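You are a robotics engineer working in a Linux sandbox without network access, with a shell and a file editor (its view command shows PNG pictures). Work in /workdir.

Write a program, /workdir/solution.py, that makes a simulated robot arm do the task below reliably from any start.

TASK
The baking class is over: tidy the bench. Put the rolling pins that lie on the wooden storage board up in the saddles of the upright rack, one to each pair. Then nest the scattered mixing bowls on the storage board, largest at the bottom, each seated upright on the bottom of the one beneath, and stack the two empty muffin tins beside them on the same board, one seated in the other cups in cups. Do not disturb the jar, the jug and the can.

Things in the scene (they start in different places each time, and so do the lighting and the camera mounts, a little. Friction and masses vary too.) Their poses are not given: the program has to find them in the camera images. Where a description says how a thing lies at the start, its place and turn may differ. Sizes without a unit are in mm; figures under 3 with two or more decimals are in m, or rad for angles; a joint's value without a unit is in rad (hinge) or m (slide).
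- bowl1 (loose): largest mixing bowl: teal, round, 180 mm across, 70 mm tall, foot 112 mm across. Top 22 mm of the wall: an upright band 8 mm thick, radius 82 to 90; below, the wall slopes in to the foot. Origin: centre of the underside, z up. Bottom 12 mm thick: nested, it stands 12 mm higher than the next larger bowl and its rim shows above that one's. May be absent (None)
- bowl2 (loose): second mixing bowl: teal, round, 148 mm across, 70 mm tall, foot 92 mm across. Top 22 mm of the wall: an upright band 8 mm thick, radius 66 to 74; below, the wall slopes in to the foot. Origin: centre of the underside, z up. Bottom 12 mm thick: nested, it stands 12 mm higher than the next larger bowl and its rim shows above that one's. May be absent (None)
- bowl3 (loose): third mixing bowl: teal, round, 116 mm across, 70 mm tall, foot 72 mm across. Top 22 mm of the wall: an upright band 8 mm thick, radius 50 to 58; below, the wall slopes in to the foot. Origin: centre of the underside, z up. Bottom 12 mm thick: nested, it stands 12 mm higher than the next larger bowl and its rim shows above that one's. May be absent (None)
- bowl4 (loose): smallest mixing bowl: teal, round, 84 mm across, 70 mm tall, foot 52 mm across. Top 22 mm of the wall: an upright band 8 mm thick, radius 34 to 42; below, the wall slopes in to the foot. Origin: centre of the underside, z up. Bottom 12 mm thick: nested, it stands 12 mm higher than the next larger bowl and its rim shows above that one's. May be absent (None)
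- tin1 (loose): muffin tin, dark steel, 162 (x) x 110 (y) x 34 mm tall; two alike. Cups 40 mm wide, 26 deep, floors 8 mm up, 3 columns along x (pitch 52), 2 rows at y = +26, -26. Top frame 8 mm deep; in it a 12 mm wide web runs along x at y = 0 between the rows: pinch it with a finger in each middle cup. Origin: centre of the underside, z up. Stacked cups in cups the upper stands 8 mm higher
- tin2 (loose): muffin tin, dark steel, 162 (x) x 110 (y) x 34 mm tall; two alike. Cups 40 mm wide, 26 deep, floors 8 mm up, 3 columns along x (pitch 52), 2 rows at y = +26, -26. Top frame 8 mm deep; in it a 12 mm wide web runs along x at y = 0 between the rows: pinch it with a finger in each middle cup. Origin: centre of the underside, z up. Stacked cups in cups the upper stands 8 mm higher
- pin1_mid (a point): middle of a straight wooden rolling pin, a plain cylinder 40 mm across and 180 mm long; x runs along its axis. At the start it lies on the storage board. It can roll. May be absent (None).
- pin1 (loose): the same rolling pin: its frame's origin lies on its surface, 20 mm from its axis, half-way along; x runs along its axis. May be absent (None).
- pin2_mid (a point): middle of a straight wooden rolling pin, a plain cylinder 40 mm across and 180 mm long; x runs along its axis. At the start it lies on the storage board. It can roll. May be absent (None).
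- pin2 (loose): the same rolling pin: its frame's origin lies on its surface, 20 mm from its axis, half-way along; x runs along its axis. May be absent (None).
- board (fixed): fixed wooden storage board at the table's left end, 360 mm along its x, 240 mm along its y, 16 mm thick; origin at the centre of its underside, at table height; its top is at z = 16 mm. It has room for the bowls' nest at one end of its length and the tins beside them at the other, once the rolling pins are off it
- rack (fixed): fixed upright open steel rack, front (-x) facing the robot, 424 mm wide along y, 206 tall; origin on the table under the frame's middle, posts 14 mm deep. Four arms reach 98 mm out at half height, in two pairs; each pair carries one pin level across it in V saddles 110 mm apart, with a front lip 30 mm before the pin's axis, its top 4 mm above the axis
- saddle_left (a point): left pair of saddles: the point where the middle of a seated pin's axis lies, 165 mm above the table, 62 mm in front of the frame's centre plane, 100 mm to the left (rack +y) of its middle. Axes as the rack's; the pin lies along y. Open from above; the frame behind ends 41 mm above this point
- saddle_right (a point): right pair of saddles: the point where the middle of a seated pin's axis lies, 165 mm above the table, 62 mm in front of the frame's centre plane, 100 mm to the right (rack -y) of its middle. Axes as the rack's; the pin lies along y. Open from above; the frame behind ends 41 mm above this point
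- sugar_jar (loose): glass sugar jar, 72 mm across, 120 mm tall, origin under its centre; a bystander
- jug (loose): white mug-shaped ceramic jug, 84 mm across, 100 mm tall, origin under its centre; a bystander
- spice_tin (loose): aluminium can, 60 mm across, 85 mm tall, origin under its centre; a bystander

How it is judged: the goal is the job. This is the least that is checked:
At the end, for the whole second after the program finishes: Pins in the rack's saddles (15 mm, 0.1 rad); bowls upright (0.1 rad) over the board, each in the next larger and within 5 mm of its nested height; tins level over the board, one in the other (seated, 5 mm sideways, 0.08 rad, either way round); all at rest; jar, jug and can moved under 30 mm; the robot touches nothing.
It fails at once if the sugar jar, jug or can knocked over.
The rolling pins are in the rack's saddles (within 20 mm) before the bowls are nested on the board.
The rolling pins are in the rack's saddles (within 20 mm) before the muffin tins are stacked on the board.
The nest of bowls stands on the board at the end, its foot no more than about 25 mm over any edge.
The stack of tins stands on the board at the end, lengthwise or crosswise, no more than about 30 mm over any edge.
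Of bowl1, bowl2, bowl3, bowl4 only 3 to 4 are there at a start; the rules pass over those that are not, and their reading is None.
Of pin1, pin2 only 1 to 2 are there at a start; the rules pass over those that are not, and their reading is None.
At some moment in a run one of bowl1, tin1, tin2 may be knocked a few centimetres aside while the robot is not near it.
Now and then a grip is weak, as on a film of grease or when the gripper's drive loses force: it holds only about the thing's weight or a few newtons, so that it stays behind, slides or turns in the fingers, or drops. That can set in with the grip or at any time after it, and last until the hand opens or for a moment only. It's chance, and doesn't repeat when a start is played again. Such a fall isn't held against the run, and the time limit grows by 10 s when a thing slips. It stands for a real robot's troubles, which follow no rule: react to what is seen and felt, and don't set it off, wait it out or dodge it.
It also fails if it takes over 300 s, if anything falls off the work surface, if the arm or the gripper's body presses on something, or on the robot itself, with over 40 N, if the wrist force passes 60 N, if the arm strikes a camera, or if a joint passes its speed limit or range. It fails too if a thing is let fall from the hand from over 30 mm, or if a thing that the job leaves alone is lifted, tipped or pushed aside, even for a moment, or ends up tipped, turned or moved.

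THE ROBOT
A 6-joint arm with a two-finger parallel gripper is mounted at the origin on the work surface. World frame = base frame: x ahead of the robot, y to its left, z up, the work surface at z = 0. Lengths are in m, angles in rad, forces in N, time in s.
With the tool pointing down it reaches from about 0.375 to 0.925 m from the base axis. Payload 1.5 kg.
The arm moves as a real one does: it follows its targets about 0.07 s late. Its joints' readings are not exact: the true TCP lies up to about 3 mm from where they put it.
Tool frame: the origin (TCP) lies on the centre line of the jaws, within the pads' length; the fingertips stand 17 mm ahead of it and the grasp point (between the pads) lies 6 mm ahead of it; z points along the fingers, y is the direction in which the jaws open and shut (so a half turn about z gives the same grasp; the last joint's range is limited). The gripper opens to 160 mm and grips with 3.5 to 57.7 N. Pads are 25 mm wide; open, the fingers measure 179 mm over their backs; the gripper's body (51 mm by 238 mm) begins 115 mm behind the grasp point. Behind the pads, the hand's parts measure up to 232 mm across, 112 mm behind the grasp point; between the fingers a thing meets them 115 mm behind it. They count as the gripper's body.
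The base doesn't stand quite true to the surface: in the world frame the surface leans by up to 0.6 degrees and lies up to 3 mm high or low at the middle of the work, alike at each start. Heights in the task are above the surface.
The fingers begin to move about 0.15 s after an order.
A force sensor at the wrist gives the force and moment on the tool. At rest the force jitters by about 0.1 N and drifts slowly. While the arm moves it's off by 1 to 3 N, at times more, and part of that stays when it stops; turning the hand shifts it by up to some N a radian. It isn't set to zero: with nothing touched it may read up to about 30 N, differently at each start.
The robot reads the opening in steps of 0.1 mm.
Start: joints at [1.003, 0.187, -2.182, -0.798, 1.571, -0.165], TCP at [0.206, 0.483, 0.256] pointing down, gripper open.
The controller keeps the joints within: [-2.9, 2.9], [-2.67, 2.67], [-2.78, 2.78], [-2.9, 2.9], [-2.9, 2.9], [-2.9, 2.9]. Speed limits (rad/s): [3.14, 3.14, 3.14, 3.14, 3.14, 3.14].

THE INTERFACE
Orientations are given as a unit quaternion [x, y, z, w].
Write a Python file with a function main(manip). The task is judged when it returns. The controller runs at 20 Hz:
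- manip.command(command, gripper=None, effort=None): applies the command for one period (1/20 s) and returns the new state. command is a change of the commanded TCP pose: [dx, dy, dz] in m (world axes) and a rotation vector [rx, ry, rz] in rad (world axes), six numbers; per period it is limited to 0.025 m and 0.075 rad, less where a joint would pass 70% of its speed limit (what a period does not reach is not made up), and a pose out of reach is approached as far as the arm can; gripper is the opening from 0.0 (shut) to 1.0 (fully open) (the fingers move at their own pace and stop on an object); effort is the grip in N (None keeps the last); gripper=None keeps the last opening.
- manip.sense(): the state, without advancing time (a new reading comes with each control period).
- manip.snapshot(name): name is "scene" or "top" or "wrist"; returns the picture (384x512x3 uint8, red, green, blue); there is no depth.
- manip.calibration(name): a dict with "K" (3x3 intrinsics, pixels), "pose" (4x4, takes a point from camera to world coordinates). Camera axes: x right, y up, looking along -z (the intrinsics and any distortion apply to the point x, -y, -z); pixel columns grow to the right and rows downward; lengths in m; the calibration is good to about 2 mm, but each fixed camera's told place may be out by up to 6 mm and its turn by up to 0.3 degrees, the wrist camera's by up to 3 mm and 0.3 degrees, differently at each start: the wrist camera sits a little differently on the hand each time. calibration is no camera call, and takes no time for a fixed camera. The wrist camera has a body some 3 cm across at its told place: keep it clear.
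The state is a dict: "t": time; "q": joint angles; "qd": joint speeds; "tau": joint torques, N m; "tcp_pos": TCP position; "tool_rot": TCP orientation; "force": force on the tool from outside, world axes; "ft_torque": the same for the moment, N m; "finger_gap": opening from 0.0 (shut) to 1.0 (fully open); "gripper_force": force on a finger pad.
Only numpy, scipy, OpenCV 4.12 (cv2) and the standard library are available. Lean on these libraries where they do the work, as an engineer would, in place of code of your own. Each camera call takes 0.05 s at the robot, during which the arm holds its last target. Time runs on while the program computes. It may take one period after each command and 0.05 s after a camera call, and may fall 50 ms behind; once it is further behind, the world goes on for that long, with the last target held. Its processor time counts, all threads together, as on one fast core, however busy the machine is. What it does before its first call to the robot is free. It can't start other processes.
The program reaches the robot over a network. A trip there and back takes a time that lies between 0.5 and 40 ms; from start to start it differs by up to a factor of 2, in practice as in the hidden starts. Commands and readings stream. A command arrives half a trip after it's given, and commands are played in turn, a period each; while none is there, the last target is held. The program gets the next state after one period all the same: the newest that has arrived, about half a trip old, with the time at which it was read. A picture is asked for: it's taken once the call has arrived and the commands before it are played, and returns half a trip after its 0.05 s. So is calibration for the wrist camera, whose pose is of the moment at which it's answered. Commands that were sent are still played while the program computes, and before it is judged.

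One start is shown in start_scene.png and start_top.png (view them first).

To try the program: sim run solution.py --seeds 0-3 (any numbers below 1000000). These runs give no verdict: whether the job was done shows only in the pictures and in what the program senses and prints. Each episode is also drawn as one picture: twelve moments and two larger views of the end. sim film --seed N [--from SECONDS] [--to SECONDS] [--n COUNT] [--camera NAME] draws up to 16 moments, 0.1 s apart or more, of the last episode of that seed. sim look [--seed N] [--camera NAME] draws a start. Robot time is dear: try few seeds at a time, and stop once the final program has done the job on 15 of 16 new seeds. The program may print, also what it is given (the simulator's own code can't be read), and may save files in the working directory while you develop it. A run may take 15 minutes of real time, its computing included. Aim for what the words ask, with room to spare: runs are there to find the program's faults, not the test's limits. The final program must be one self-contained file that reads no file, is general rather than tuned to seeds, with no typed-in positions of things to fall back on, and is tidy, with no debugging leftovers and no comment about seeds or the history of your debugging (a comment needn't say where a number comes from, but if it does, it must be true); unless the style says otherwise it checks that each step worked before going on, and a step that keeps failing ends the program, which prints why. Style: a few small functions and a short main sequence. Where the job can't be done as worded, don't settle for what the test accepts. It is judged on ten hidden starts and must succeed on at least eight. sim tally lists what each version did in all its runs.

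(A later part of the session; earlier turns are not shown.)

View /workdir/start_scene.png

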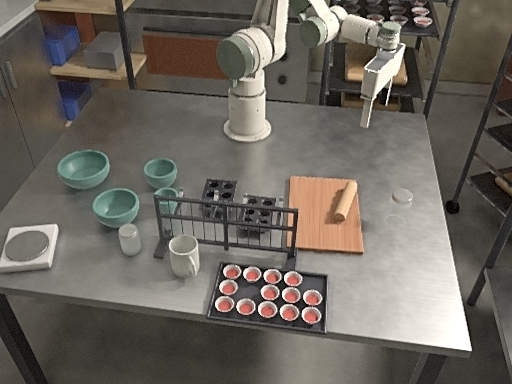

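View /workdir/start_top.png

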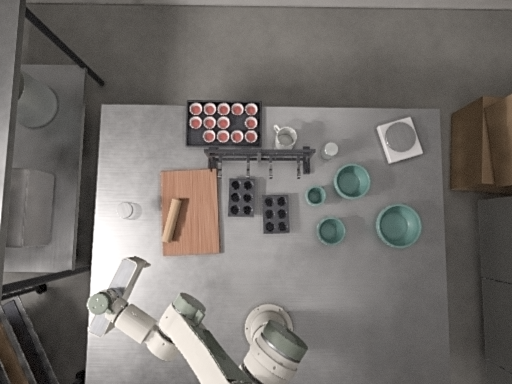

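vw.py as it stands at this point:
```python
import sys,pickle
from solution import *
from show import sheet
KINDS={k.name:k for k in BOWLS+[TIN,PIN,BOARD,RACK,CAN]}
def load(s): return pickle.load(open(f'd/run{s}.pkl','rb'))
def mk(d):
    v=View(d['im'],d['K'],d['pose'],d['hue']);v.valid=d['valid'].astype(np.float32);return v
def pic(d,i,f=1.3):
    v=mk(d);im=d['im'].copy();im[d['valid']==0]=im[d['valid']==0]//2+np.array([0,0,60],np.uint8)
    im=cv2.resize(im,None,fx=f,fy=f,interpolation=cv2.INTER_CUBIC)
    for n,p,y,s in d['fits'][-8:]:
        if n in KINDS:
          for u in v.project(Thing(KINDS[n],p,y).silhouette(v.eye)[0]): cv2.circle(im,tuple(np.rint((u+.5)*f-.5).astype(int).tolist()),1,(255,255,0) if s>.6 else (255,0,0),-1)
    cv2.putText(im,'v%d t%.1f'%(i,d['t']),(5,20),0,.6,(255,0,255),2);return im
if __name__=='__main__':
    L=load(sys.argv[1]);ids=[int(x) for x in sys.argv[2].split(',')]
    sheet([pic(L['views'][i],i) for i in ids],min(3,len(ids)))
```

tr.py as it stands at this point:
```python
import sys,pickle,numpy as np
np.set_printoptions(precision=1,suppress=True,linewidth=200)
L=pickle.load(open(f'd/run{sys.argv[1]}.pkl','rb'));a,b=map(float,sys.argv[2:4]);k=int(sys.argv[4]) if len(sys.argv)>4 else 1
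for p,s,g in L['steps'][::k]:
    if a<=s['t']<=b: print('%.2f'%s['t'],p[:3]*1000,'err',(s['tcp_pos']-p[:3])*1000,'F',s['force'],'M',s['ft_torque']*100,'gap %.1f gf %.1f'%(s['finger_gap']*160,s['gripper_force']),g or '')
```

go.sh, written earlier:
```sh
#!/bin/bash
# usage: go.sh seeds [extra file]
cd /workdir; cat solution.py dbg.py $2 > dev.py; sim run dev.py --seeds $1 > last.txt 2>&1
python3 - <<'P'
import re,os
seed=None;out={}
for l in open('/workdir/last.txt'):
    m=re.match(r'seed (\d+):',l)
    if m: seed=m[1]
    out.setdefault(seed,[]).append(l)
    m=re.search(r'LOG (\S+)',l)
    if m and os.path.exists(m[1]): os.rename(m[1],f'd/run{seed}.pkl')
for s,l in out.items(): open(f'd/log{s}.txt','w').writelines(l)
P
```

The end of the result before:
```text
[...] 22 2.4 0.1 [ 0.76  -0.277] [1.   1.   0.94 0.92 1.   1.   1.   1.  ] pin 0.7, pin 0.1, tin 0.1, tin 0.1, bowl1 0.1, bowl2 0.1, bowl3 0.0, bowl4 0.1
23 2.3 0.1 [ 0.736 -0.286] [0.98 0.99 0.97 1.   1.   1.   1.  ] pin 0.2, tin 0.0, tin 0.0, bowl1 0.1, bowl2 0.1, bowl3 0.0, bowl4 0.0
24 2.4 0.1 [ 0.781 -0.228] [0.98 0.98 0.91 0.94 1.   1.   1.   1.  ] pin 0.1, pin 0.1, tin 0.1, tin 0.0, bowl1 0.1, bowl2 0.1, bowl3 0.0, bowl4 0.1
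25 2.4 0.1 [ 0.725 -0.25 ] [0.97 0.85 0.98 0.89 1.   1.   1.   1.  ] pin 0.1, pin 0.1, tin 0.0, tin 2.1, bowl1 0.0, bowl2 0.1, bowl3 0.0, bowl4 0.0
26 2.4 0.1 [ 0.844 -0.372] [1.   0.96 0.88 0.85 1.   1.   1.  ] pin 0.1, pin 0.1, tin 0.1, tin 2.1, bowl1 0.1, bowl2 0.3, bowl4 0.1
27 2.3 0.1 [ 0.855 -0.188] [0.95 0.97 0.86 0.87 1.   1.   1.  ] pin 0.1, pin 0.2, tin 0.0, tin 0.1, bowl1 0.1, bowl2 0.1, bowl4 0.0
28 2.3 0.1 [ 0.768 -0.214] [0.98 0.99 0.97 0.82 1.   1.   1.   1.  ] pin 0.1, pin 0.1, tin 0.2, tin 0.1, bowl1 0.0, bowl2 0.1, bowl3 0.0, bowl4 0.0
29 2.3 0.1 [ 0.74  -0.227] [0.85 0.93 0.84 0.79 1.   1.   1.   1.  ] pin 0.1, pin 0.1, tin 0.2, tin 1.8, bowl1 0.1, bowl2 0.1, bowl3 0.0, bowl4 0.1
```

```bash
cd /workdir; cat > sm.sh <<'E'
#!/bin/bash
grep -E "^seed|peaks|Stopped|tidy|Error|Traceback|File|^ +[0-9.]+ (pin|tin|bowl[1-4]):|put_down|INJ|slip|fail" ${1:-last.txt} | grep -v drawn | awk '/put_down/{printf "%s ", $4; next} {print}'
E
chmod +x sm.sh; time ./go.sh 7,11,22,25; ./sm.sh
```

```text
seed 7: ran (191.36 s, 4.06 s of it while the program computed)
  peaks (forces smoothed over 0.04 s; joint_speed as a share of its limit): {'wrist_N': 36.49, 'joint_speed': 0.55}
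18.3 11.7 0.0 0.8 -0.4 -0.6      140.4 bowl4: it shifted in the fingers
0.0      149.9 bowl4: it shifted in the fingers
0.0      159.2 bowl4: it shifted in the fingers
0.1      168.3 bowl4: it shifted in the fingers
0.1      177.4 bowl4: it shifted in the fingers
0.1      186.6 bowl4: it shifted in the fingers
0.1      190.0 Stopped: the bowl4 could not be put away: it does not come to rest in its place
seed 11: ran (58.58 s, 2.65 s of it while the program computed)
  peaks (forces smoothed over 0.04 s; joint_speed as a share of its limit): {'wrist_N': 19.4, 'joint_speed': 0.46}
2.7 0.4       56.2 tin: the hand has no room to take it
      56.2 tin: the hand has no room to take it
      56.2 tin: the hand has no room to take it
      56.2 tin: the hand has no room to take it
      56.2 tin: the hand has no room to take it
      56.2 tin: the hand has no room to take it
      56.2 Stopped: the tin could not be put away: the hand has no room to take it
seed 22: ran (132.83 s, 1.55 s of it while the program computed)
  peaks (forces smoothed over 0.04 s; joint_speed as a share of its limit): {'wrist_N': 18.77, 'joint_speed': 0.69}
6.0 -0.1       67.6 tin: there is no free way to carry it
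-0.2       80.9 tin: there is no free way to carry it
-0.0       92.8 tin: there is no free way to carry it
-0.1      104.1 tin: there is no free way to carry it
-0.1      115.4 tin: there is no free way to carry it
-0.2      126.8 tin: there is no free way to carry it
-0.2      131.5 Stopped: the tin could not be put away: it does not come to rest in its place
seed 25: ran (67.28 s, 1.55 s of it while the program computed)
  peaks (forces smoothed over 0.04 s; joint_speed as a share of its limit): {'wrist_N': 15.03, 'joint_speed': 0.55}
4.0 -0.2       65.9 tin: there is no free way to carry it
      65.9 Stopped: the tin cannot be put down: there is no free way to carry it

real	4m52.436s
user	0m0.109s
sys	0m0.036s
```

```bash
cd /workdir; cut -c1-330 d/log7.txt | sed -n '4,50p'; awk '$1>125 && $1<150' d/log7.txt; echo; cut -c1-400 d/log11.txt | awk '$1<1 || $1>40'|tail -22; awk '$1>50 && $1<83' d/log22.txt; awk '$1>52' d/log25.txt | cut -c1-300
```

```text
       0.0 read_layout ['board [483.9 335.7   0. ] yaw -0.064 s 1.00', 'rack [712.   35.7   0. ] yaw 0.023 s 0.80', 'pin [563.3 320.6  16. ] yaw -1.334 s 1.00', 'pin [390.  363.4  16. ] yaw 0.238 s 0.97', 'tin [ 413.3 -127.5    0. ] yaw -0.967 s 0.94', 'tin [541.3  15.8   0. ] yaw 0.419 s 0.83', 'bowl1 [ 568.2 -406.7    0. ] yaw
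       4.2    v2 board [484.6 338.6  -5.1] yaw -0.056 s 0.96 d [ 0.7 -0.1 -5.1]
       7.5    v3 board [483.5 340.4  -6.2] yaw -0.056 s 0.96 d [-0.3  1.7 -6.2]
       7.5 align_cameras mount [  71.8   -5.7 -181.8] board board [484.  339.5  -5.6] yaw -0.056 s 1.00 cpu 0.21
      21.5 feel_surface mount [  71.8   -5.7 -184. ] plane [ 2.1 -6.2 -2.3] cpu 0.20
      23.0    v4 rack [713.7  38.2  -1.1] yaw 0.030 s 0.69 d [-1.5  1.7  0. ]
      23.0 choose_grip pin [563.5 324.4  37.8] yaw -1.33 lean 0.00 open 66 cost 0.46 cpu 0.00
      23.0 choose_grip pin [390.2 367.3  37.2] yaw 0.24 lean 0.00 open 66 cost 0.09 cpu 0.00
      23.0 choose_grip pin [390.2 367.3  37.2] yaw 0.24 lean 0.00 open 66 cost 0.09 cpu 0.01
      24.9    v5 pin [387.8 364.7  14.2] yaw 0.251 s 0.98 d [0.7 0.4 2. ]
      24.9    v5 pin [387.3 364.5  12.2] yaw 0.249 s 0.98 d [-0.6 -0.2  0. ]
      24.9 choose_grip pin [387.3 364.5  37.2] yaw 0.25 lean 0.00 open 66 cost 0.05 cpu 0.01
      27.4    v6 pin [387.1 364.8  12.2] yaw 0.258 s 0.98 d [-0.1  0.4  0. ]
      29.7 pick_up gap 39.4 F 28.0 cpu 0.09
      30.6    v7 pin [387.  365.4  24.6] yaw 0.252 s 1.00 d [-0.5  0.7  0. ]
      30.6 follow_knocks [[413.0, -124.0], [542.0, 20.0], [568.0, -403.0]] cpu 0.02
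      30.6 plan_route [[387, 365, 220, 14], [656, -63, 220, 92], [656, -63, 218, 92]] cpu 0.05
      35.2    v9 pin [654.4 -64.9 193.2] yaw 1.607 s 0.78 d [-0.5 -1.2  0. ]
      38.8 put_down miss 18.3 cpu 0.05
      40.9    v10 pin [650.9 -62.7 146.5] yaw 1.601 s 0.92 d [-0.9  0.9  2.5]
      40.9    v10 pin [651.  -63.5 143.9] yaw 1.600 s 0.89 d [ 0.1 -0.8  0. ]
      40.9 choose_grip pin [563.5 324.4  37.8] yaw 1.81 lean -0.00 open 66 cost 0.17 cpu 0.01
      42.8    v11 pin [564.2 324.6  21.9] yaw -1.322 s 1.00 d [0.7 0.2 9. ]
      42.8 choose_grip pin [564.2 324.6  46.9] yaw 1.82 lean -0.00 open 66 cost 0.13 cpu 0.00
      45.4    v12 pin [563.4 324.6  21.9] yaw -1.319 s 1.00 d [-0.8 -0.   0. ]
      47.7 pick_up gap 39.2 F 28.0 cpu 0.11
      48.6    v13 pin [562.1 324.   34.2] yaw -1.338 s 0.91 d [-1.5 -0.4  0. ]
      48.6 follow_knocks [[367.0, -147.0], [542.0, 20.0], [568.0, -403.0]] cpu 0.24
      48.6 plan_route [[563, 325, 220, 104], [650, 136, 220, 93], [650, 136, 218, 93]] cpu 0.04
      51.9    v15 pin [648.3 136.4 193. ] yaw -1.543 s 0.91 d [-0.7  0.2  0. ]
      55.9 put_down miss 11.7 cpu 0.05
      57.9    v16 pin [647.7 136.5 148.3] yaw -1.544 s 0.94 d [-1.   0.2  4.4]
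      57.9    v16 pin [647.8 135.4 143.9] yaw -1.546 s 0.85 d [ 0.1 -1.2  0. ]
      57.9 choose_grip tin [ 366.9 -147.2   40.3] yaw -0.97 lean 0.00 open 42 cost 0.58 cpu 0.01
      57.9 choose_grip tin [541.5  19.7  39.7] yaw 0.42 lean 0.00 open 42 cost 0.28 cpu 0.01
      57.9 choose_grip tin [541.5  19.7  39.7] yaw 0.42 lean 0.00 open 42 cost 0.28 cpu 0.01
      59.7    v17 tin [541.1  19.    1.9] yaw 0.431 s 0.94 d [-0.4 -0.7  3.3]
      59.7    v17 tin [540.7  18.9  -1.3] yaw 0.431 s 0.94 d [-0.4 -0.1  0. ]
      59.7 choose_grip tin [540.7  18.9  39.7] yaw 0.43 lean 0.00 open 42 cost 0.04 cpu 0.01
      62.7    v18 tin [540.7  20.1  -1.3] yaw 0.426 s 0.92 d [0.1 1.2 0. ]
      66.1 pick_up gap 11.8 F 28.0 cpu 0.16
      67.0    v19 tin [540.3  20.4  11. ] yaw 0.434 s 0.97 d [-0.4  0.3  0. ]
      67.0 follow_knocks [[367.0, -147.0], [541.0, 20.0], [568.0, -403.0]] cpu 0.03
      67.0 plan_route [[541, 20, 95, 25], [578, 334, 95, -93], [578, 334, 74, -93]] cpu 0.10
      70.6    v21 tin [579.2 334.2  32.4] yaw -1.629 s 0.88 d [ 0.4 -0.1  0. ]
      73.4 put_down miss 0.0 cpu 0.04
      75.8    v22 tin [579.3 334.9  13.6] yaw -1.625 s 0.82 d [-2.6 -2.3  1.1]
     126.6    v40 bowl2 [458.6 167.9  97.8] yaw 1.085 s 0.97 d [ 0.  -0.2  0. ]
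     126.7    v41 bowl1 [402.3 342.6  12.6] yaw 0.671 s 0.78 d [-2.5 -1.4  0. ]
     131.6 put_down miss -0.6 cpu 0.07
     133.2    v42 bowl2 [405.8 344.7  27.4] yaw 1.085 s 0.92 d [1.  0.6 2.8]
     133.2    v42 bowl2 [405.  344.9  24.6] yaw 1.085 s 0.96 d [-0.8  0.2  0. ]
     133.2 choose_grip bowl4 [626.6 -91.7  64.5] yaw 0.00 lean -0.50 open 106 cost 5.07 cpu 0.28
     135.3    v43 bowl4 [635.2 -95.9  -2.9] yaw 0.000 s 1.00 d [ 3.4 -1.2 -2.4]
     135.3    v43 bowl4 [634.6 -95.9  -0.5] yaw 0.000 s 1.00 d [-0.6 -0.   0. ]
     135.3 choose_grip bowl4 [626.5 -95.9  64.5] yaw 0.00 lean -0.50 open 106 cost 5.02 cpu 0.30
     137.5    v44 bowl4 [635.1 -96.   -0.5] yaw 0.000 s 0.99 d [ 0.5 -0.2  0. ]
     139.6 pick_up gap 82.9 F 28.0 cpu 0.16
     140.4    v45 bowl4 [635.3 -95.3  11.9] yaw 0.000 s 0.27 d [0.1 0.9 0. ]
     140.4 bowl4: it shifted in the fingers
     142.5 put_down miss 0.0 cpu 0.05
     143.8 choose_grip bowl4 [627.  -96.   64.5] yaw 0.00 lean -0.50 open 106 cost 5.02 cpu 0.43
     144.6    v46 bowl4 [635.5 -96.1  -2.8] yaw 0.000 s 1.00 d [ 3.4 -0.1 -2.3]
     144.6    v46 bowl4 [634.9 -96.1  -0.5] yaw 0.000 s 1.00 d [-0.5 -0.   0. ]
     144.6 choose_grip bowl4 [626.8 -96.1  64.5] yaw 0.00 lean -0.50 open 106 cost 5.02 cpu 0.43
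     146.9    v47 bowl4 [635.2 -95.4  -0.5] yaw 0.000 s 0.99 d [0.2 0.7 0. ]
     149.0 pick_up gap 82.9 F 28.0 cpu 0.16
     149.9    v48 bowl4 [635.1 -94.6  11.9] yaw 0.000 s 0.27 d [-0.2  0.9  0. ]
     149.9 bowl4: it shifted in the fingers

      41.1    v11 tin [ 444.9 -106.9    1.5] yaw -0.110 s 0.96 d [-1.4 -1.9  2. ]
      41.1    v11 tin [ 444.5 -106.9   -0.6] yaw -0.110 s 0.96 d [-0.3  0.   0. ]
      41.1 choose_grip tin [ 444.5 -106.9   40.4] yaw -0.11 lean 0.00 open 42 cost 0.01 cpu 0.01
      43.6    v12 tin [ 444.9 -105.7   -0.6] yaw -0.114 s 0.92 d [0.4 1.2 0. ]
      45.9 pick_up gap 11.8 F 28.0 cpu 0.10
      46.8    v13 tin [ 445.  -104.6   11.9] yaw -0.101 s 0.98 d [-0.4  1.4  0. ]
      46.8 follow_knocks [[445.0, -106.0], [604.0, 98.0], [504.0, -468.0]] cpu 0.26
      46.8 plan_route [[445, -106, 95, -6], [569, 341, 95, -96], [569, 341, 73, -96]] cpu 0.07
      50.9    v15 tin [570.6 341.7  32.4] yaw -1.677 s 0.83 d [-0.1  0.2  0. ]
      53.7 put_down miss 0.4 cpu 0.03
      56.2    v16 tin [570.8 341.7  13.4] yaw -1.680 s 0.83 d [ 0.4 -3.   0.9]
      56.2    v16 tin [570.8 341.7  13.4] yaw -1.680 s 0.83 d [ 0.4 -3.   0.9]
      56.2    v16 tin [570.8 341.7  13.4] yaw -1.680 s 0.83 d [ 0.4 -3.   0.9]
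      56.2    v16 tin [570.9 341.9  12.5] yaw -1.680 s 0.82 d [0.  0.2 0. ]
      56.2 tin: the hand has no room to take it
      56.2 tin: the hand has no room to take it
      56.2 tin: the hand has no room to take it
      56.2 tin: the hand has no room to take it
      56.2 tin: the hand has no room to take it
      56.2 tin: the hand has no room to take it
      56.2 Stopped: the tin could not be put away: the hand has no room to take it
      56.2 LOG d/r_226491646610.pkl
      50.1 pick_up gap 39.4 F 28.0 cpu 0.16
      50.9    v13 pin [384.  346.1  24.7] yaw -0.278 s 1.00 d [-0.3 -0.1  0. ]
      50.9 follow_knocks [[501.0, -102.0], [533.0, 22.0], [408.0, -487.0]] cpu 0.04
      50.9 plan_route [[384, 346, 220, -17], [644, 150, 220, -88], [644, 150, 218, -88]] cpu 0.05
      54.7    v15 pin [644.4 150.  193.5] yaw -1.529 s 1.00 d [0.5 0.1 0. ]
      58.2 put_down miss -0.1 cpu 0.04
      60.3    v16 pin [643.2 149.7 142.4] yaw -1.524 s 0.94 d [-0.7 -0.3 -1.6]
      60.3    v16 pin [643.  149.4 144. ] yaw -1.527 s 0.88 d [-0.1 -0.3  0. ]
      60.3 choose_grip tin [ 501.2 -102.3   40.6] yaw -0.32 lean 0.00 open 42 cost 0.25 cpu 0.01
      60.3 choose_grip tin [533.3  21.9  39.8] yaw -0.42 lean 0.00 open 42 cost 0.27 cpu 0.01
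      60.3 choose_grip tin [ 501.2 -102.3   40.6] yaw -0.32 lean 0.00 open 42 cost 0.25 cpu 0.00
      62.1    v17 tin [ 502.2 -102.6    0.5] yaw -0.300 s 0.89 d [ 0.9 -0.3  1. ]
      62.1    v17 tin [ 501.9 -102.6   -0.4] yaw -0.300 s 0.89 d [-0.2  0.   0. ]
      62.1 choose_grip tin [ 501.9 -102.6   40.6] yaw -0.30 lean 0.00 open 42 cost 0.01 cpu 0.01
      64.5    v18 tin [ 501.8 -102.2   -0.4] yaw -0.303 s 0.80 d [-0.1  0.4  0. ]
      66.8 pick_up gap 11.8 F 28.0 cpu 0.11
      67.6    v19 tin [ 501.5 -102.1   11.9] yaw -0.291 s 0.84 d [-0.5  0.2  0. ]
      67.6 follow_knocks [[502.0, -102.0], [533.0, 22.0], [408.0, -487.0]] cpu 0.23
      67.6 tin: there is no free way to carry it
      67.6 plan_route [[502, -102, 133, -17], [380, -90, 133, -17], [380, -90, 74, -17]] cpu 0.04
      73.0 put_down miss -0.2 cpu 0.05
      74.2 choose_grip tin [380.  -90.   40.2] yaw -0.29 lean 0.00 open 42 cost 0.01 cpu 0.01
      75.4    v21 tin [382.1 -91.2   1.4] yaw -0.299 s 0.98 d [ 2.1 -1.2  2.2]
      75.4    v21 tin [381.7 -91.   -0.8] yaw -0.299 s 0.97 d [-0.5  0.2  0. ]
      75.4 choose_grip tin [381.7 -91.   40.2] yaw -0.30 lean 0.00 open 42 cost 0.01 cpu 0.01
      77.8    v22 tin [381.  -89.9  -0.8] yaw -0.301 s 0.98 d [-0.6  1.1  0. ]
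      80.1 pick_up gap 11.8 F 28.0 cpu 0.11
      80.9    v23 tin [381.2 -89.4  11.5] yaw -0.296 s 0.97 d [-0.   0.7  0. ]
      80.9 follow_knocks [[381.0, -90.0], [533.0, 22.0], [408.0, -487.0]] cpu 0.02
      80.9 tin: there is no free way to carry it
      80.9 plan_route [[381, -90, 75, -17], [380, -91, 75, -17], [380, -91, 74, -17]] cpu 0.01
seed 25: ran (67.28 s, 1.55 s of it while the program computed)
  peaks (forces smoothed over 0.04 s; joint_speed as a share of its limit): {'wrist_N': 15.03, 'joint_speed': 0.55}
  printed:
      52.3    v15 pin [636.8 133.8 193.4] yaw 1.606 s 0.98 d [-0.2  0.2  0. ]
      55.9 put_down miss -0.2 cpu 0.04
      58.0    v16 pin [638.1 133.8 144.9] yaw 1.609 s 0.98 d [1.1 0.1 0.9]
      58.0    v16 pin [638.1 133.7 144. ] yaw 1.608 s 1.00 d [ 0.  -0.1  0. ]
      58.0 choose_grip tin [445.2 125.4  38.9] yaw 0.11 lean 0.00 open 42 cost 0.32 cpu 0.07
      58.0 choose_grip tin [523.1  -5.2  40.1] yaw 0.31 lean 0.00 open 42 cost 2.29 cpu 0.02
      58.0 choose_grip tin [445.2 125.4  38.9] yaw 0.11 lean 0.00 open 42 cost 0.32 cpu 0.02
      60.2    v17 tin [442.9 122.8  -0.5] yaw 0.116 s 0.90 d [0.7 0.4 1.6]
      60.2    v17 tin [442.6 122.8  -2.1] yaw 0.116 s 0.89 d [-0.2  0.   0. ]
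      60.2 choose_grip tin [442.6 122.8  38.9] yaw 0.12 lean 0.00 open 42 cost 0.02 cpu 0.01
      62.8    v18 tin [442.5 122.6  -2.1] yaw 0.118 s 0.99 d [-0.1 -0.2  0. ]
      65.0 pick_up gap 11.8 F 28.0 cpu 0.11
      65.9    v19 tin [442.6 122.   10.3] yaw 0.118 s 0.98 d [-0.4 -0.5  0. ]
      65.9 follow_knocks [[443.0, 123.0], [506.0, -38.0], [531.0, -358.0]] cpu 0.02
      65.9 tin: there is no free way to carry it
      65.9 Stopped: the tin cannot be put down: there is no free way to carry it
      65.9 LOG d/r_226500463220.pkl
seed 7 drawn, picture: /workdir/pics/film_43_7.png
seed 11 drawn, picture: /workdir/pics/film_43_11.png
seed 22 drawn, picture: /workdir/pics/film_43_22.png
seed 25 drawn, picture: /workdir/pics/film_43_25.png
```

```bash
cd /workdir; python3 -c "
from vw import *
L=load(7);M=load(22)
sheet([pic(L['views'][i],i) for i in (4,7,9,10,44,45)]+[pic(M['views'][i],i) for i in (4,9,22)],3)
for s in (7,11,22,25):
  S=load(s)['steps'];q=np.array([abs(x[1]['qd']) for x in S]);t=np.array([x[1]['t'] for x in S]);F=np.array([x[1]['force'] for x in S])
  i=np.argsort(-q.max(1))[:12];print(s,[(round(t[k],1),int(q[k].argmax())+1,round(q[k].max(),2)) for k in i[::3]])
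  d=np.linalg.norm(F[6:]-F[:-6],axis=1);print([(round(t[k],1),round(d[k])) for k in np.argsort(-d)[:5]])
" | sed 's/np.float64//g'; python3 tr.py 7 35.8 38.4 2 | cut -c1-140; python3 tr.py 7 30.6 35.3 6 | cut -c1-140
```

View /workdir/m.png

```text
7 [((21.2), 4, (1.74)), ((20.2), 2, (1.6)), ((68.3), 6, (1.5)), ((68.4), 6, (1.5))]
[((36.9), 41), ((36.6), 41), ((53.8), 33), ((53.5), 33), ((36.9), 31)]
11 [((20.9), 4, (1.46)), ((21.0), 4, (1.39)), ((20.0), 2, (1.29)), ((7.9), 6, (1.23))]
[((19.4), 26), ((19.2), 23), ((11.2), 22), ((11.0), 19), ((19.5), 19)]
22 [((131.1), 4, (2.18)), ((85.6), 4, (2.18)), ((131.0), 4, (2.16)), ((119.6), 4, (2.16))]
[((15.6), 23), ((11.4), 22), ((15.3), 20), ((37.6), 20), ((37.3), 20)]
25 [((21.6), 4, (1.74)), ((20.6), 2, (1.59)), ((16.3), 2, (1.48)), ((16.3), 2, (1.39))]
[((15.9), 19), ((11.6), 18), ((20.2), 18), ((54.9), 18), ((55.2), 16)]
35.84 [656.  -62.1 217.1] err [ 0.3 -0.2  0.8] F [  2.9 -11.3  -0.2] M [-26.7  -4.6   6. ] gap 38.7 gf 28.0 
35.94 [656.  -62.1 214.8] err [ 0.6 -0.3  2.8] F [  2.7 -11.2  -0.3] M [-26.2  -3.1   7.6] gap 38.7 gf 28.0 
36.04 [656.  -62.1 210.7] err [ 1.4 -0.5  5.4] F [  2.8 -11.4   0. ] M [-27.8  -5.3   7.3] gap 38.7 gf 28.0 
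36.14 [656.  -62.1 206. ] err [ 0.8 -0.3  5.3] F [  2.8 -11.5   0.3] M [-26.4  -4.1   6.7] gap 38.7 gf 28.0 
36.24 [656.  -62.1 201.6] err [ 0.1 -0.2  4. ] F [  2.3 -11.5  -0.2] M [-26.7  -3.6   7.3] gap 38.7 gf 28.0 
36.34 [656.  -62.1 197.8] err [ 0.  -0.2  3.2] F [  3.  -11.1  -0.4] M [-25.8  -4.9   6. ] gap 38.7 gf 28.0 
36.44 [656.  -62.1 194.6] err [ 0.2 -0.2  2.7] F [  2.7 -11.3  -0.2] M [-27.5  -4.8   7.2] gap 38.7 gf 28.0 
36.54 [656.  -62.1 191.7] err [ 0.3 -0.3  2.7] F [  3.1 -11.3  -0.2] M [-26.1  -4.9   6.5] gap 38.7 gf 28.0 
36.64 [656.  -62.1 188.8] err [ 0.4 -0.3  3. ] F [  2.6 -11.4  -0.2] M [-27.2  -5.3   6.9] gap 38.7 gf 28.0 
36.74 [656.  -62.1 185.9] err [ 0.4 -0.3  3. ] F [  2.8 -11.4  -0.1] M [-26.2  -5.    6.8] gap 38.7 gf 28.0 
36.84 [656.  -62.1 183. ] err [ 0.3 -0.4  4. ] F [-11.5  -8.4  16.8] M [ 40.9 353.1   2.5] gap 38.7 gf 28.0 
36.94 [656.  -62.1 190.2] err [ 0.3 -0.4 -3.4] F [-15.7  -7.8  24.4] M [ 45.9 460.7  -1.7] gap 38.8 gf 28.0 
37.04 [656.  -62.1 191.7] err [-1.1 -0.2 -3.3] F [  1.5 -12.2  -1.1] M [-37.2  13.6   7.6] gap 38.7 gf 28.0 
37.14 [656.  -62.1 191.7] err [ 0.8 -0.1  0.4] F [  3.3 -11.4   0.8] M [-26.7  -8.5   7. ] gap 38.7 gf 28.0 
37.24 [656.  -62.1 191.7] err [-0.   0.1 -0.5] F [  2.6 -11.1  -0.8] M [-24.6  -0.5   6.7] gap 38.7 gf 28.0 
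37.34 [656.  -62.1 191.7] err [ 0.2 -0.2 -0.1] F [  3.2 -11.6   0.3] M [-30.7  -7.9   7.5] gap 38.7 gf 28.0 
37.44 [656.  -62.1 191.7] err [-0.1  0.2 -0.6] F [  2.6 -10.8  -0.6] M [-22.3  -2.4   6.9] gap 38.7 gf 28.0 
37.54 [656.  -62.1 191.7] err [ 0.2 -0.1 -0.2] F [  2.9 -11.3  -0. ] M [-29.7  -6.8   6.6] gap 38.7 gf 28.0 
37.64 [656.  -62.1 191.7] err [-0.   0.1 -0.5] F [  2.8 -11.   -0.7] M [-25.2  -3.7   6.2] gap 38.7 gf 28.0 
37.74 [656.  -62.1 190.5] err [ 0.2 -0.   1. ] F [  3.3 -11.1  -0.1] M [-27.7  -6.    7.7] gap 38.7 gf 28.0 
37.84 [656.  -62.1 189.3] err [ 0.4 -0.   2. ] F [  2.9 -11.4  -0.3] M [-26.2  -3.3   8.1] gap 38.7 gf 28.0 
37.94 [656.  -62.1 188.1] err [ 1.1 -0.2  2.5] F [  3.  -11.4   0.1] M [-26.5  -7.5   6.4] gap 38.7 gf 28.0 
38.04 [656.  -62.1 186.9] err [ 0.6 -0.1  1.8] F [  2.6 -11.6  -0.1] M [-26.7  -4.7   6. ] gap 38.7 gf 28.0 
38.14 [656.  -62.1 185.7] err [ 0.4 -0.1  1.6] F [ -2.  -10.1   7.3] M [ -2.9 125.2   1.1] gap 38.7 gf 28.0 
38.24 [656.  -62.1 187.9] err [ 0.4 -0.1 -0.8] F [-5.1 -9.7 10.2] M [  4.9 200.8   0.7] gap 38.7 gf 28.0 {'gripper': 0.41250000000000003, 'e
38.34 [656.  -62.1 187.9] err [ 0.1 -0.1 -0.6] F [  2.3 -11.5   0.5] M [-35.3   7.3   4.3] gap 38.7 gf 28.0 {'gripper': 0.41250000000000003,
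30.96 [387.1 364.8  71.7] err [ -1.7  -1.6 -17.2] F [  3.5 -14.   -2.8] M [-31.6  -5.5 -13.8] gap 38.7 gf 28.0 
31.26 [387.1 364.8 134.6] err [ -1.5  -1.3 -21.9] F [  2.9 -13.6  -0.3] M [-29.7  -6.3 -13.8] gap 38.7 gf 28.0 
31.56 [387.1 364.8 197.5] err [ -2.   -1.7 -20.6] F [  3.7 -13.4  -0.5] M [-30.7  -8.1 -14. ] gap 38.7 gf 28.0 
31.86 [387.1 364.8 220. ] err [-0.8 -0.6  0.7] F [  3.3 -13.5   1. ] M [-30.4  -7.2 -14.7] gap 38.7 gf 28.0 
32.16 [399.4 345.2 220. ] err [-9.3 13.2 -1.1] F [  2.5 -11.6  -0.8] M [-12.3  -3.3 -14.2] gap 38.7 gf 28.0 
32.46 [433.8 290.4 220. ] err [-12.6  18.6  -1.4] F [  3.5 -12.7   0.3] M [-30.1  -8.4 -11.2] gap 38.7 gf 28.0 
32.76 [468.8 234.5 220. ] err [-13.   18.3  -1.3] F [  3.2 -13.1  -0.7] M [-31.3  -5.5  -8.7] gap 38.7 gf 28.0 
33.06 [503.8 178.7 220. ] err [-12.7  18.5  -1. ] F [  3.5 -12.    0. ] M [-28.6  -8.3  -6. ] gap 38.7 gf 28.0 
33.36 [538.8 122.8 220. ] err [-12.7  18.6  -1.2] F [  4.3 -12.3  -1. ] M [-28.2  -6.6  -3.4] gap 38.7 gf 28.0 
33.66 [573.8  67.  220. ] err [-12.8  18.8  -1.6] F [  2.4 -11.7  -1.2] M [-28.   -7.6   0. ] gap 38.7 gf 28.0 
33.96 [608.9  11.2 220. ] err [-12.9  18.9  -2.1] F [  2.5 -11.2  -1.2] M [-26.6  -6.7   2.1] gap 38.7 gf 28.0 
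34.26 [643.2 -43.7 220. ] err [-12.4  18.1  -2.8] F [  2.5 -11.4   0.4] M [-27.   -5.7   5. ] gap 38.7 gf 28.0 
34.56 [655.5 -63.3 220. ] err [-1.8  0.2 -3.5] F [  3.3 -12.   -0.4] M [-36.7 -12.6   7.3] gap 38.7 gf 28.0 
34.86 [655.5 -63.3 218.4] err [-0.8  0.2 -0.4] F [  2.6 -10.9  -0.4] M [-22.3  -4.7   7.5] gap 38.7 gf 28.0 
35.24 [655.5 -63.3 217.9] err [ 0.2 -0.2  0.3] F [  2.9 -11.4  -0.2] M [-27.  -5.   7.] gap 38.7 gf 28.0
```

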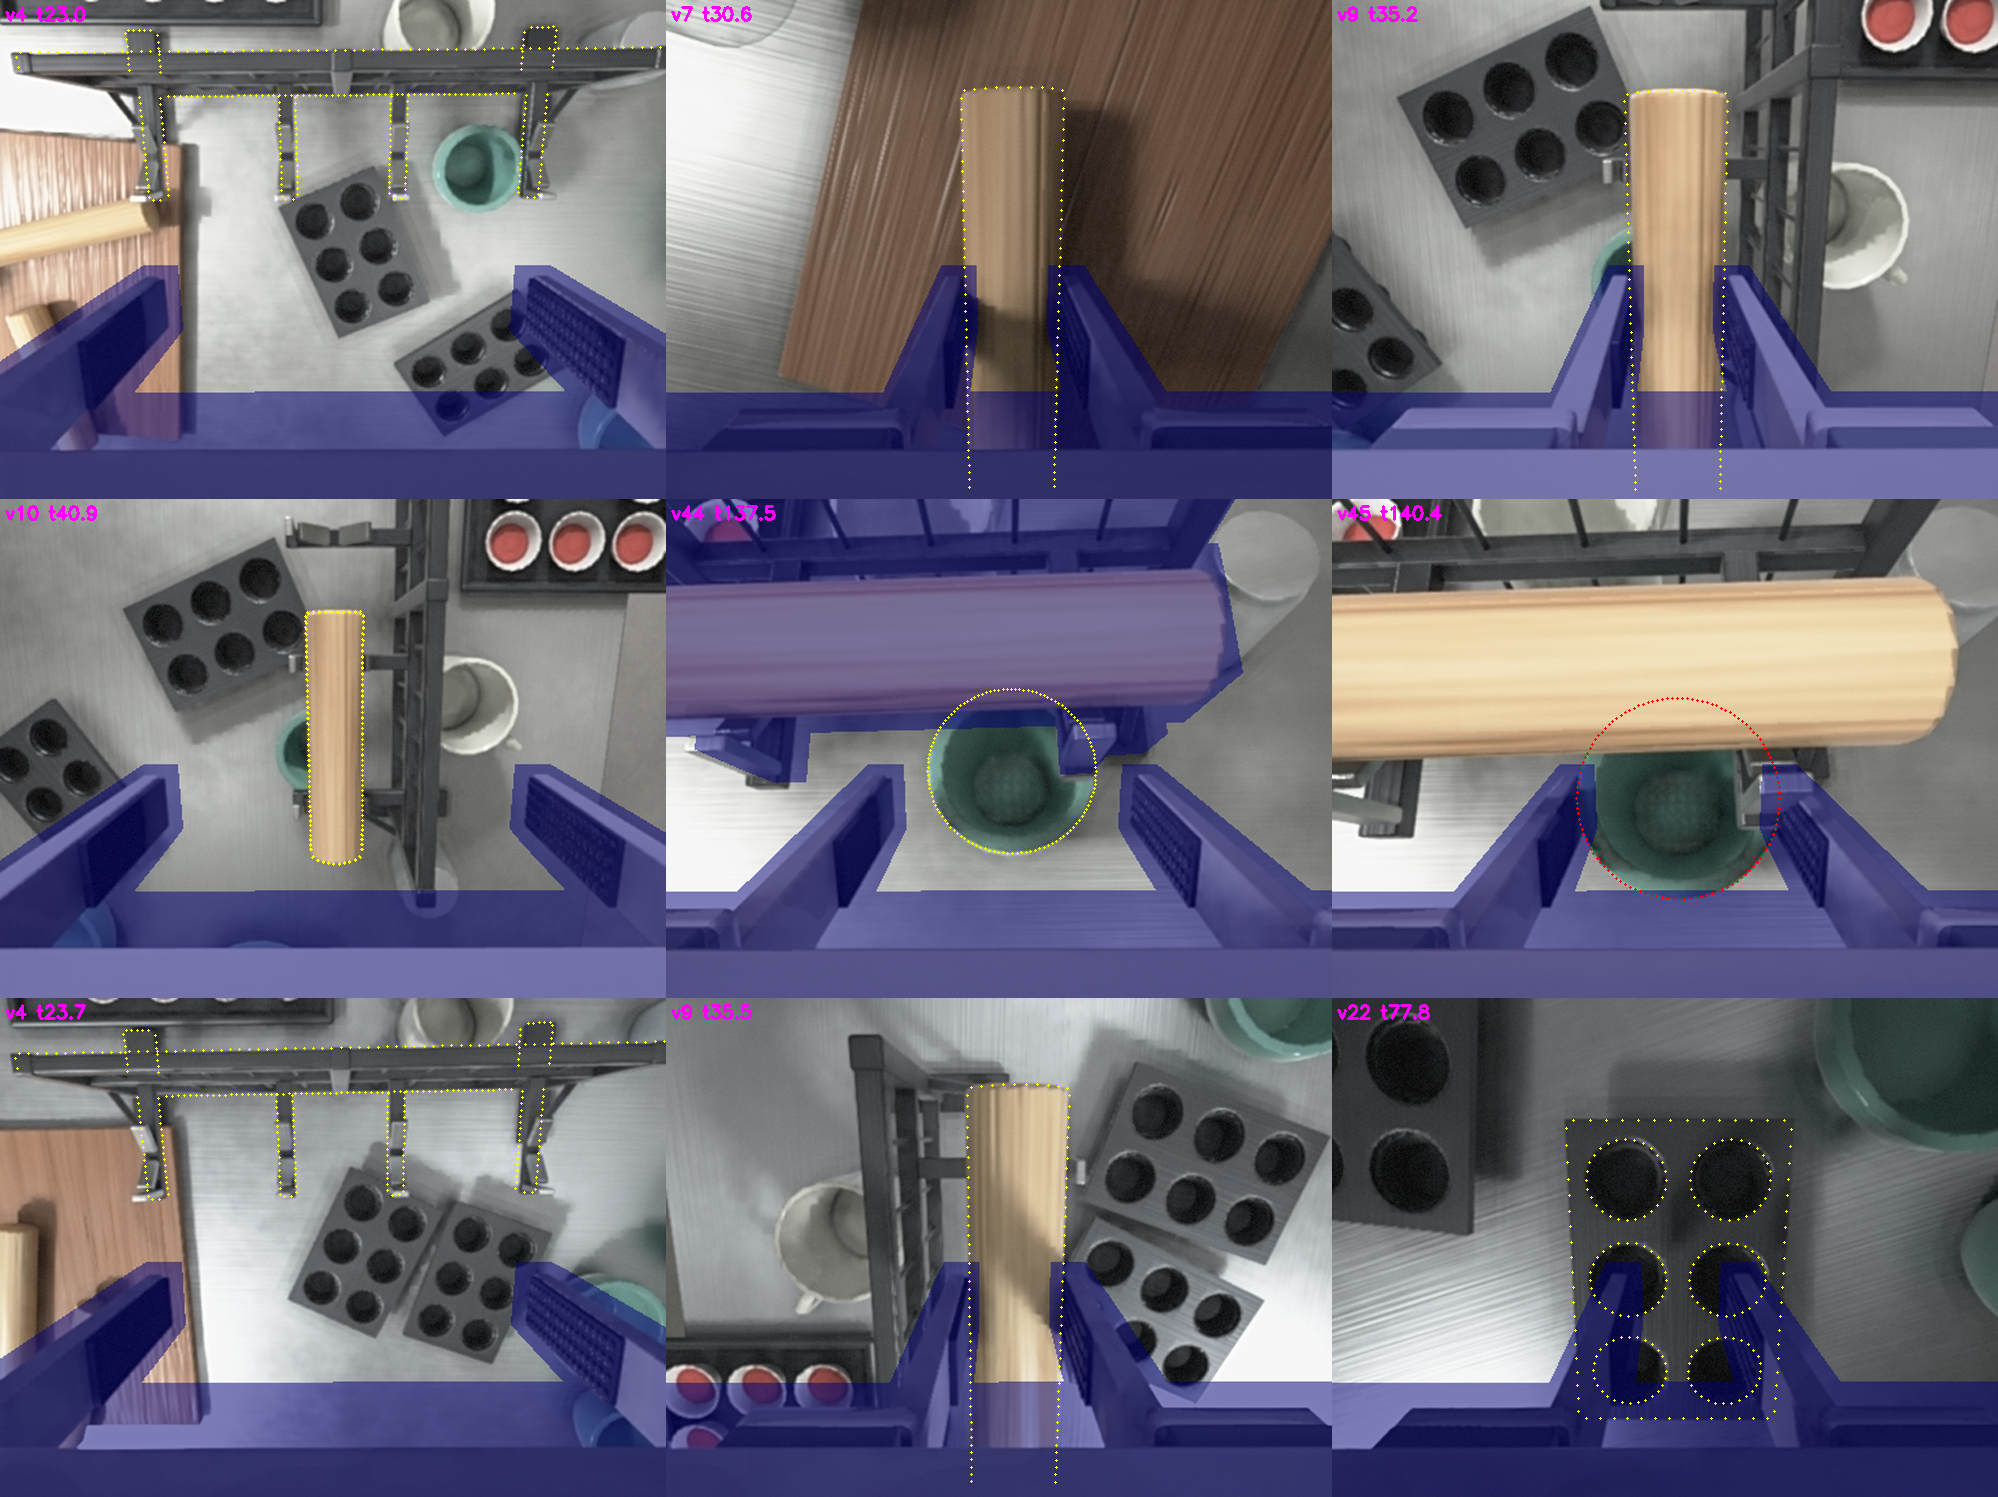

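```bash
cd /workdir; for s in 7 22 25; do grep -E "v4 rack" d/log$s.txt; awk '$1>30 && $1<61' d/log$s.txt | grep -E -B1 -A1 "put_down" | cut -c1-100; done; python3 tr.py 22 37 37.8 1 | cut -c1-140; python3 -c "
from vw import *
sheet([pic(load(s)['views'][4],4,3.8)[40:640] for s in (7,22,25)],1)"
```

View /workdir/m.png

```text
      23.0    v4 rack [713.7  38.2  -1.1] yaw 0.030 s 0.69 d [-1.5  1.7  0. ]
      35.2    v9 pin [654.4 -64.9 193.2] yaw 1.607 s 0.78 d [-0.5 -1.2  0. ]
      38.8 put_down miss 18.3 cpu 0.05
      40.9    v10 pin [650.9 -62.7 146.5] yaw 1.601 s 0.92 d [-0.9  0.9  2.5]
--
      51.9    v15 pin [648.3 136.4 193. ] yaw -1.543 s 0.91 d [-0.7  0.2  0. ]
      55.9 put_down miss 11.7 cpu 0.05
      57.9    v16 pin [647.7 136.5 148.3] yaw -1.544 s 0.94 d [-1.   0.2  4.4]
      23.7    v4 rack [710.6  53.1  -1. ] yaw 0.048 s 0.64 d [-1.3  2.3  0. ]
      35.5    v9 pin [654.  -49.8 193.2] yaw -1.535 s 0.96 d [0.3 0.1 0. ]
      39.6 put_down miss 6.0 cpu 0.05
      41.7    v10 pin [650.2 -51.2 141.8] yaw -1.525 s 0.93 d [-0.2  1.5 -2.2]
--
      54.7    v15 pin [644.4 150.  193.5] yaw -1.529 s 1.00 d [0.5 0.1 0. ]
      58.2 put_down miss -0.1 cpu 0.04
      60.3    v16 pin [643.2 149.7 142.4] yaw -1.524 s 0.94 d [-0.7 -0.3 -1.6]
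      23.5    v4 rack [703.   36.3  -1. ] yaw 0.041 s 0.65 d [0.2 1.  0. ]
      35.3    v9 pin [645.8 -65.7 193.3] yaw -1.535 s 1.00 d [0.2 0.6 0. ]
      38.5 put_down miss 4.0 cpu 0.04
      40.6    v10 pin [643.1 -67.3 139. ] yaw -1.534 s 0.88 d [-2.1  1.9 -5.1]
--
      52.3    v15 pin [636.8 133.8 193.4] yaw 1.606 s 0.98 d [-0.2  0.2  0. ]
      55.9 put_down miss -0.2 cpu 0.04
      58.0    v16 pin [638.1 133.8 144.9] yaw 1.609 s 0.98 d [1.1 0.1 0.9]
37.03 [653.2 -50.4 186. ] err [ 0.3 -0.1  2.8] F [ -3.8 -11.9 -24.6] M [ 27.4  73.4 -40.5] gap 39.4 gf 28.0 
37.08 [653.2 -50.4 184.6] err [ 0.3 -0.1  2.7] F [ -4.1 -11.7 -24.7] M [ 28.1  73.4 -41.1] gap 39.4 gf 28.0 
37.13 [653.2 -50.4 183.1] err [ 0.3 -0.1  2.7] F [ -3.8 -11.6 -25. ] M [ 27.5  74.1 -41.1] gap 39.4 gf 28.0 
37.18 [653.2 -50.4 181.7] err [ 0.3 -0.1  2.7] F [ -3.9 -11.9 -24.9] M [ 27.4  73.4 -41.4] gap 39.4 gf 28.0 
37.23 [653.2 -50.4 180.2] err [ 0.3 -0.1  2.6] F [ -3.9 -11.9 -25. ] M [ 27.5  74.1 -42.4] gap 39.4 gf 28.0 
37.28 [653.2 -50.4 178.8] err [ 0.3 -0.   2.6] F [ -4.4 -12.  -25.4] M [ 27.3  73.3 -41.4] gap 39.4 gf 28.0 
37.33 [653.2 -50.4 177.4] err [ 0.3 -0.   2.6] F [ -3.9 -11.8 -25.1] M [ 27.6  73.6 -41.5] gap 39.4 gf 28.0 
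37.38 [653.2 -50.4 176.1] err [ 0.3 -0.1  2.5] F [ -3.9 -11.7 -24.9] M [ 27.6  73.8 -41.3] gap 39.4 gf 28.0 
37.43 [653.2 -50.4 174.9] err [ 0.2 -0.   2.2] F [ -3.8 -11.8 -25.2] M [ 27.3  74.  -42.5] gap 39.4 gf 28.0 
37.48 [653.2 -50.4 174.1] err [ 0.2 -0.   1.7] F [ -3.9 -11.6 -24.9] M [ 26.9  73.4 -42.1] gap 39.4 gf 28.0 
37.53 [653.2 -50.4 173.5] err [ 0.1 -0.2  1.2] F [-12.3 -10.1 -13.2] M [ 54.9 277.5 -54.5] gap 39.4 gf 28.0 
37.58 [653.2 -50.4 177.4] err [ 0.1 -0.3 -2.7] F [-16.4  -9.5  -9.9] M [ 65.5 373.9 -54.4] gap 39.4 gf 28.0 
37.63 [653.2 -50.4 178.8] err [ 0.  -0.3 -4.1] F [ -6.5 -11.4 -20.4] M [ 20.  139.5 -53.8] gap 39.4 gf 28.0 
37.68 [653.2 -50.4 180.2] err [-0.8 -0.2 -5. ] F [ -4.  -12.  -25.8] M [ 29.8  75.  -42.6] gap 39.4 gf 28.0 
37.73 [653.2 -50.4 180.2] err [-1.  -0.  -3.1] F [ -4.6 -11.6 -25.2] M [ 24.5  79.4 -41. ] gap 39.4 gf 28.0 
37.78 [653.2 -50.4 180.2] err [ 0.   0.1 -0.7] F [ -4.1 -11.3 -24.3] M [ 30.4  74.8 -41.4] gap 39.4 gf 28.0
```

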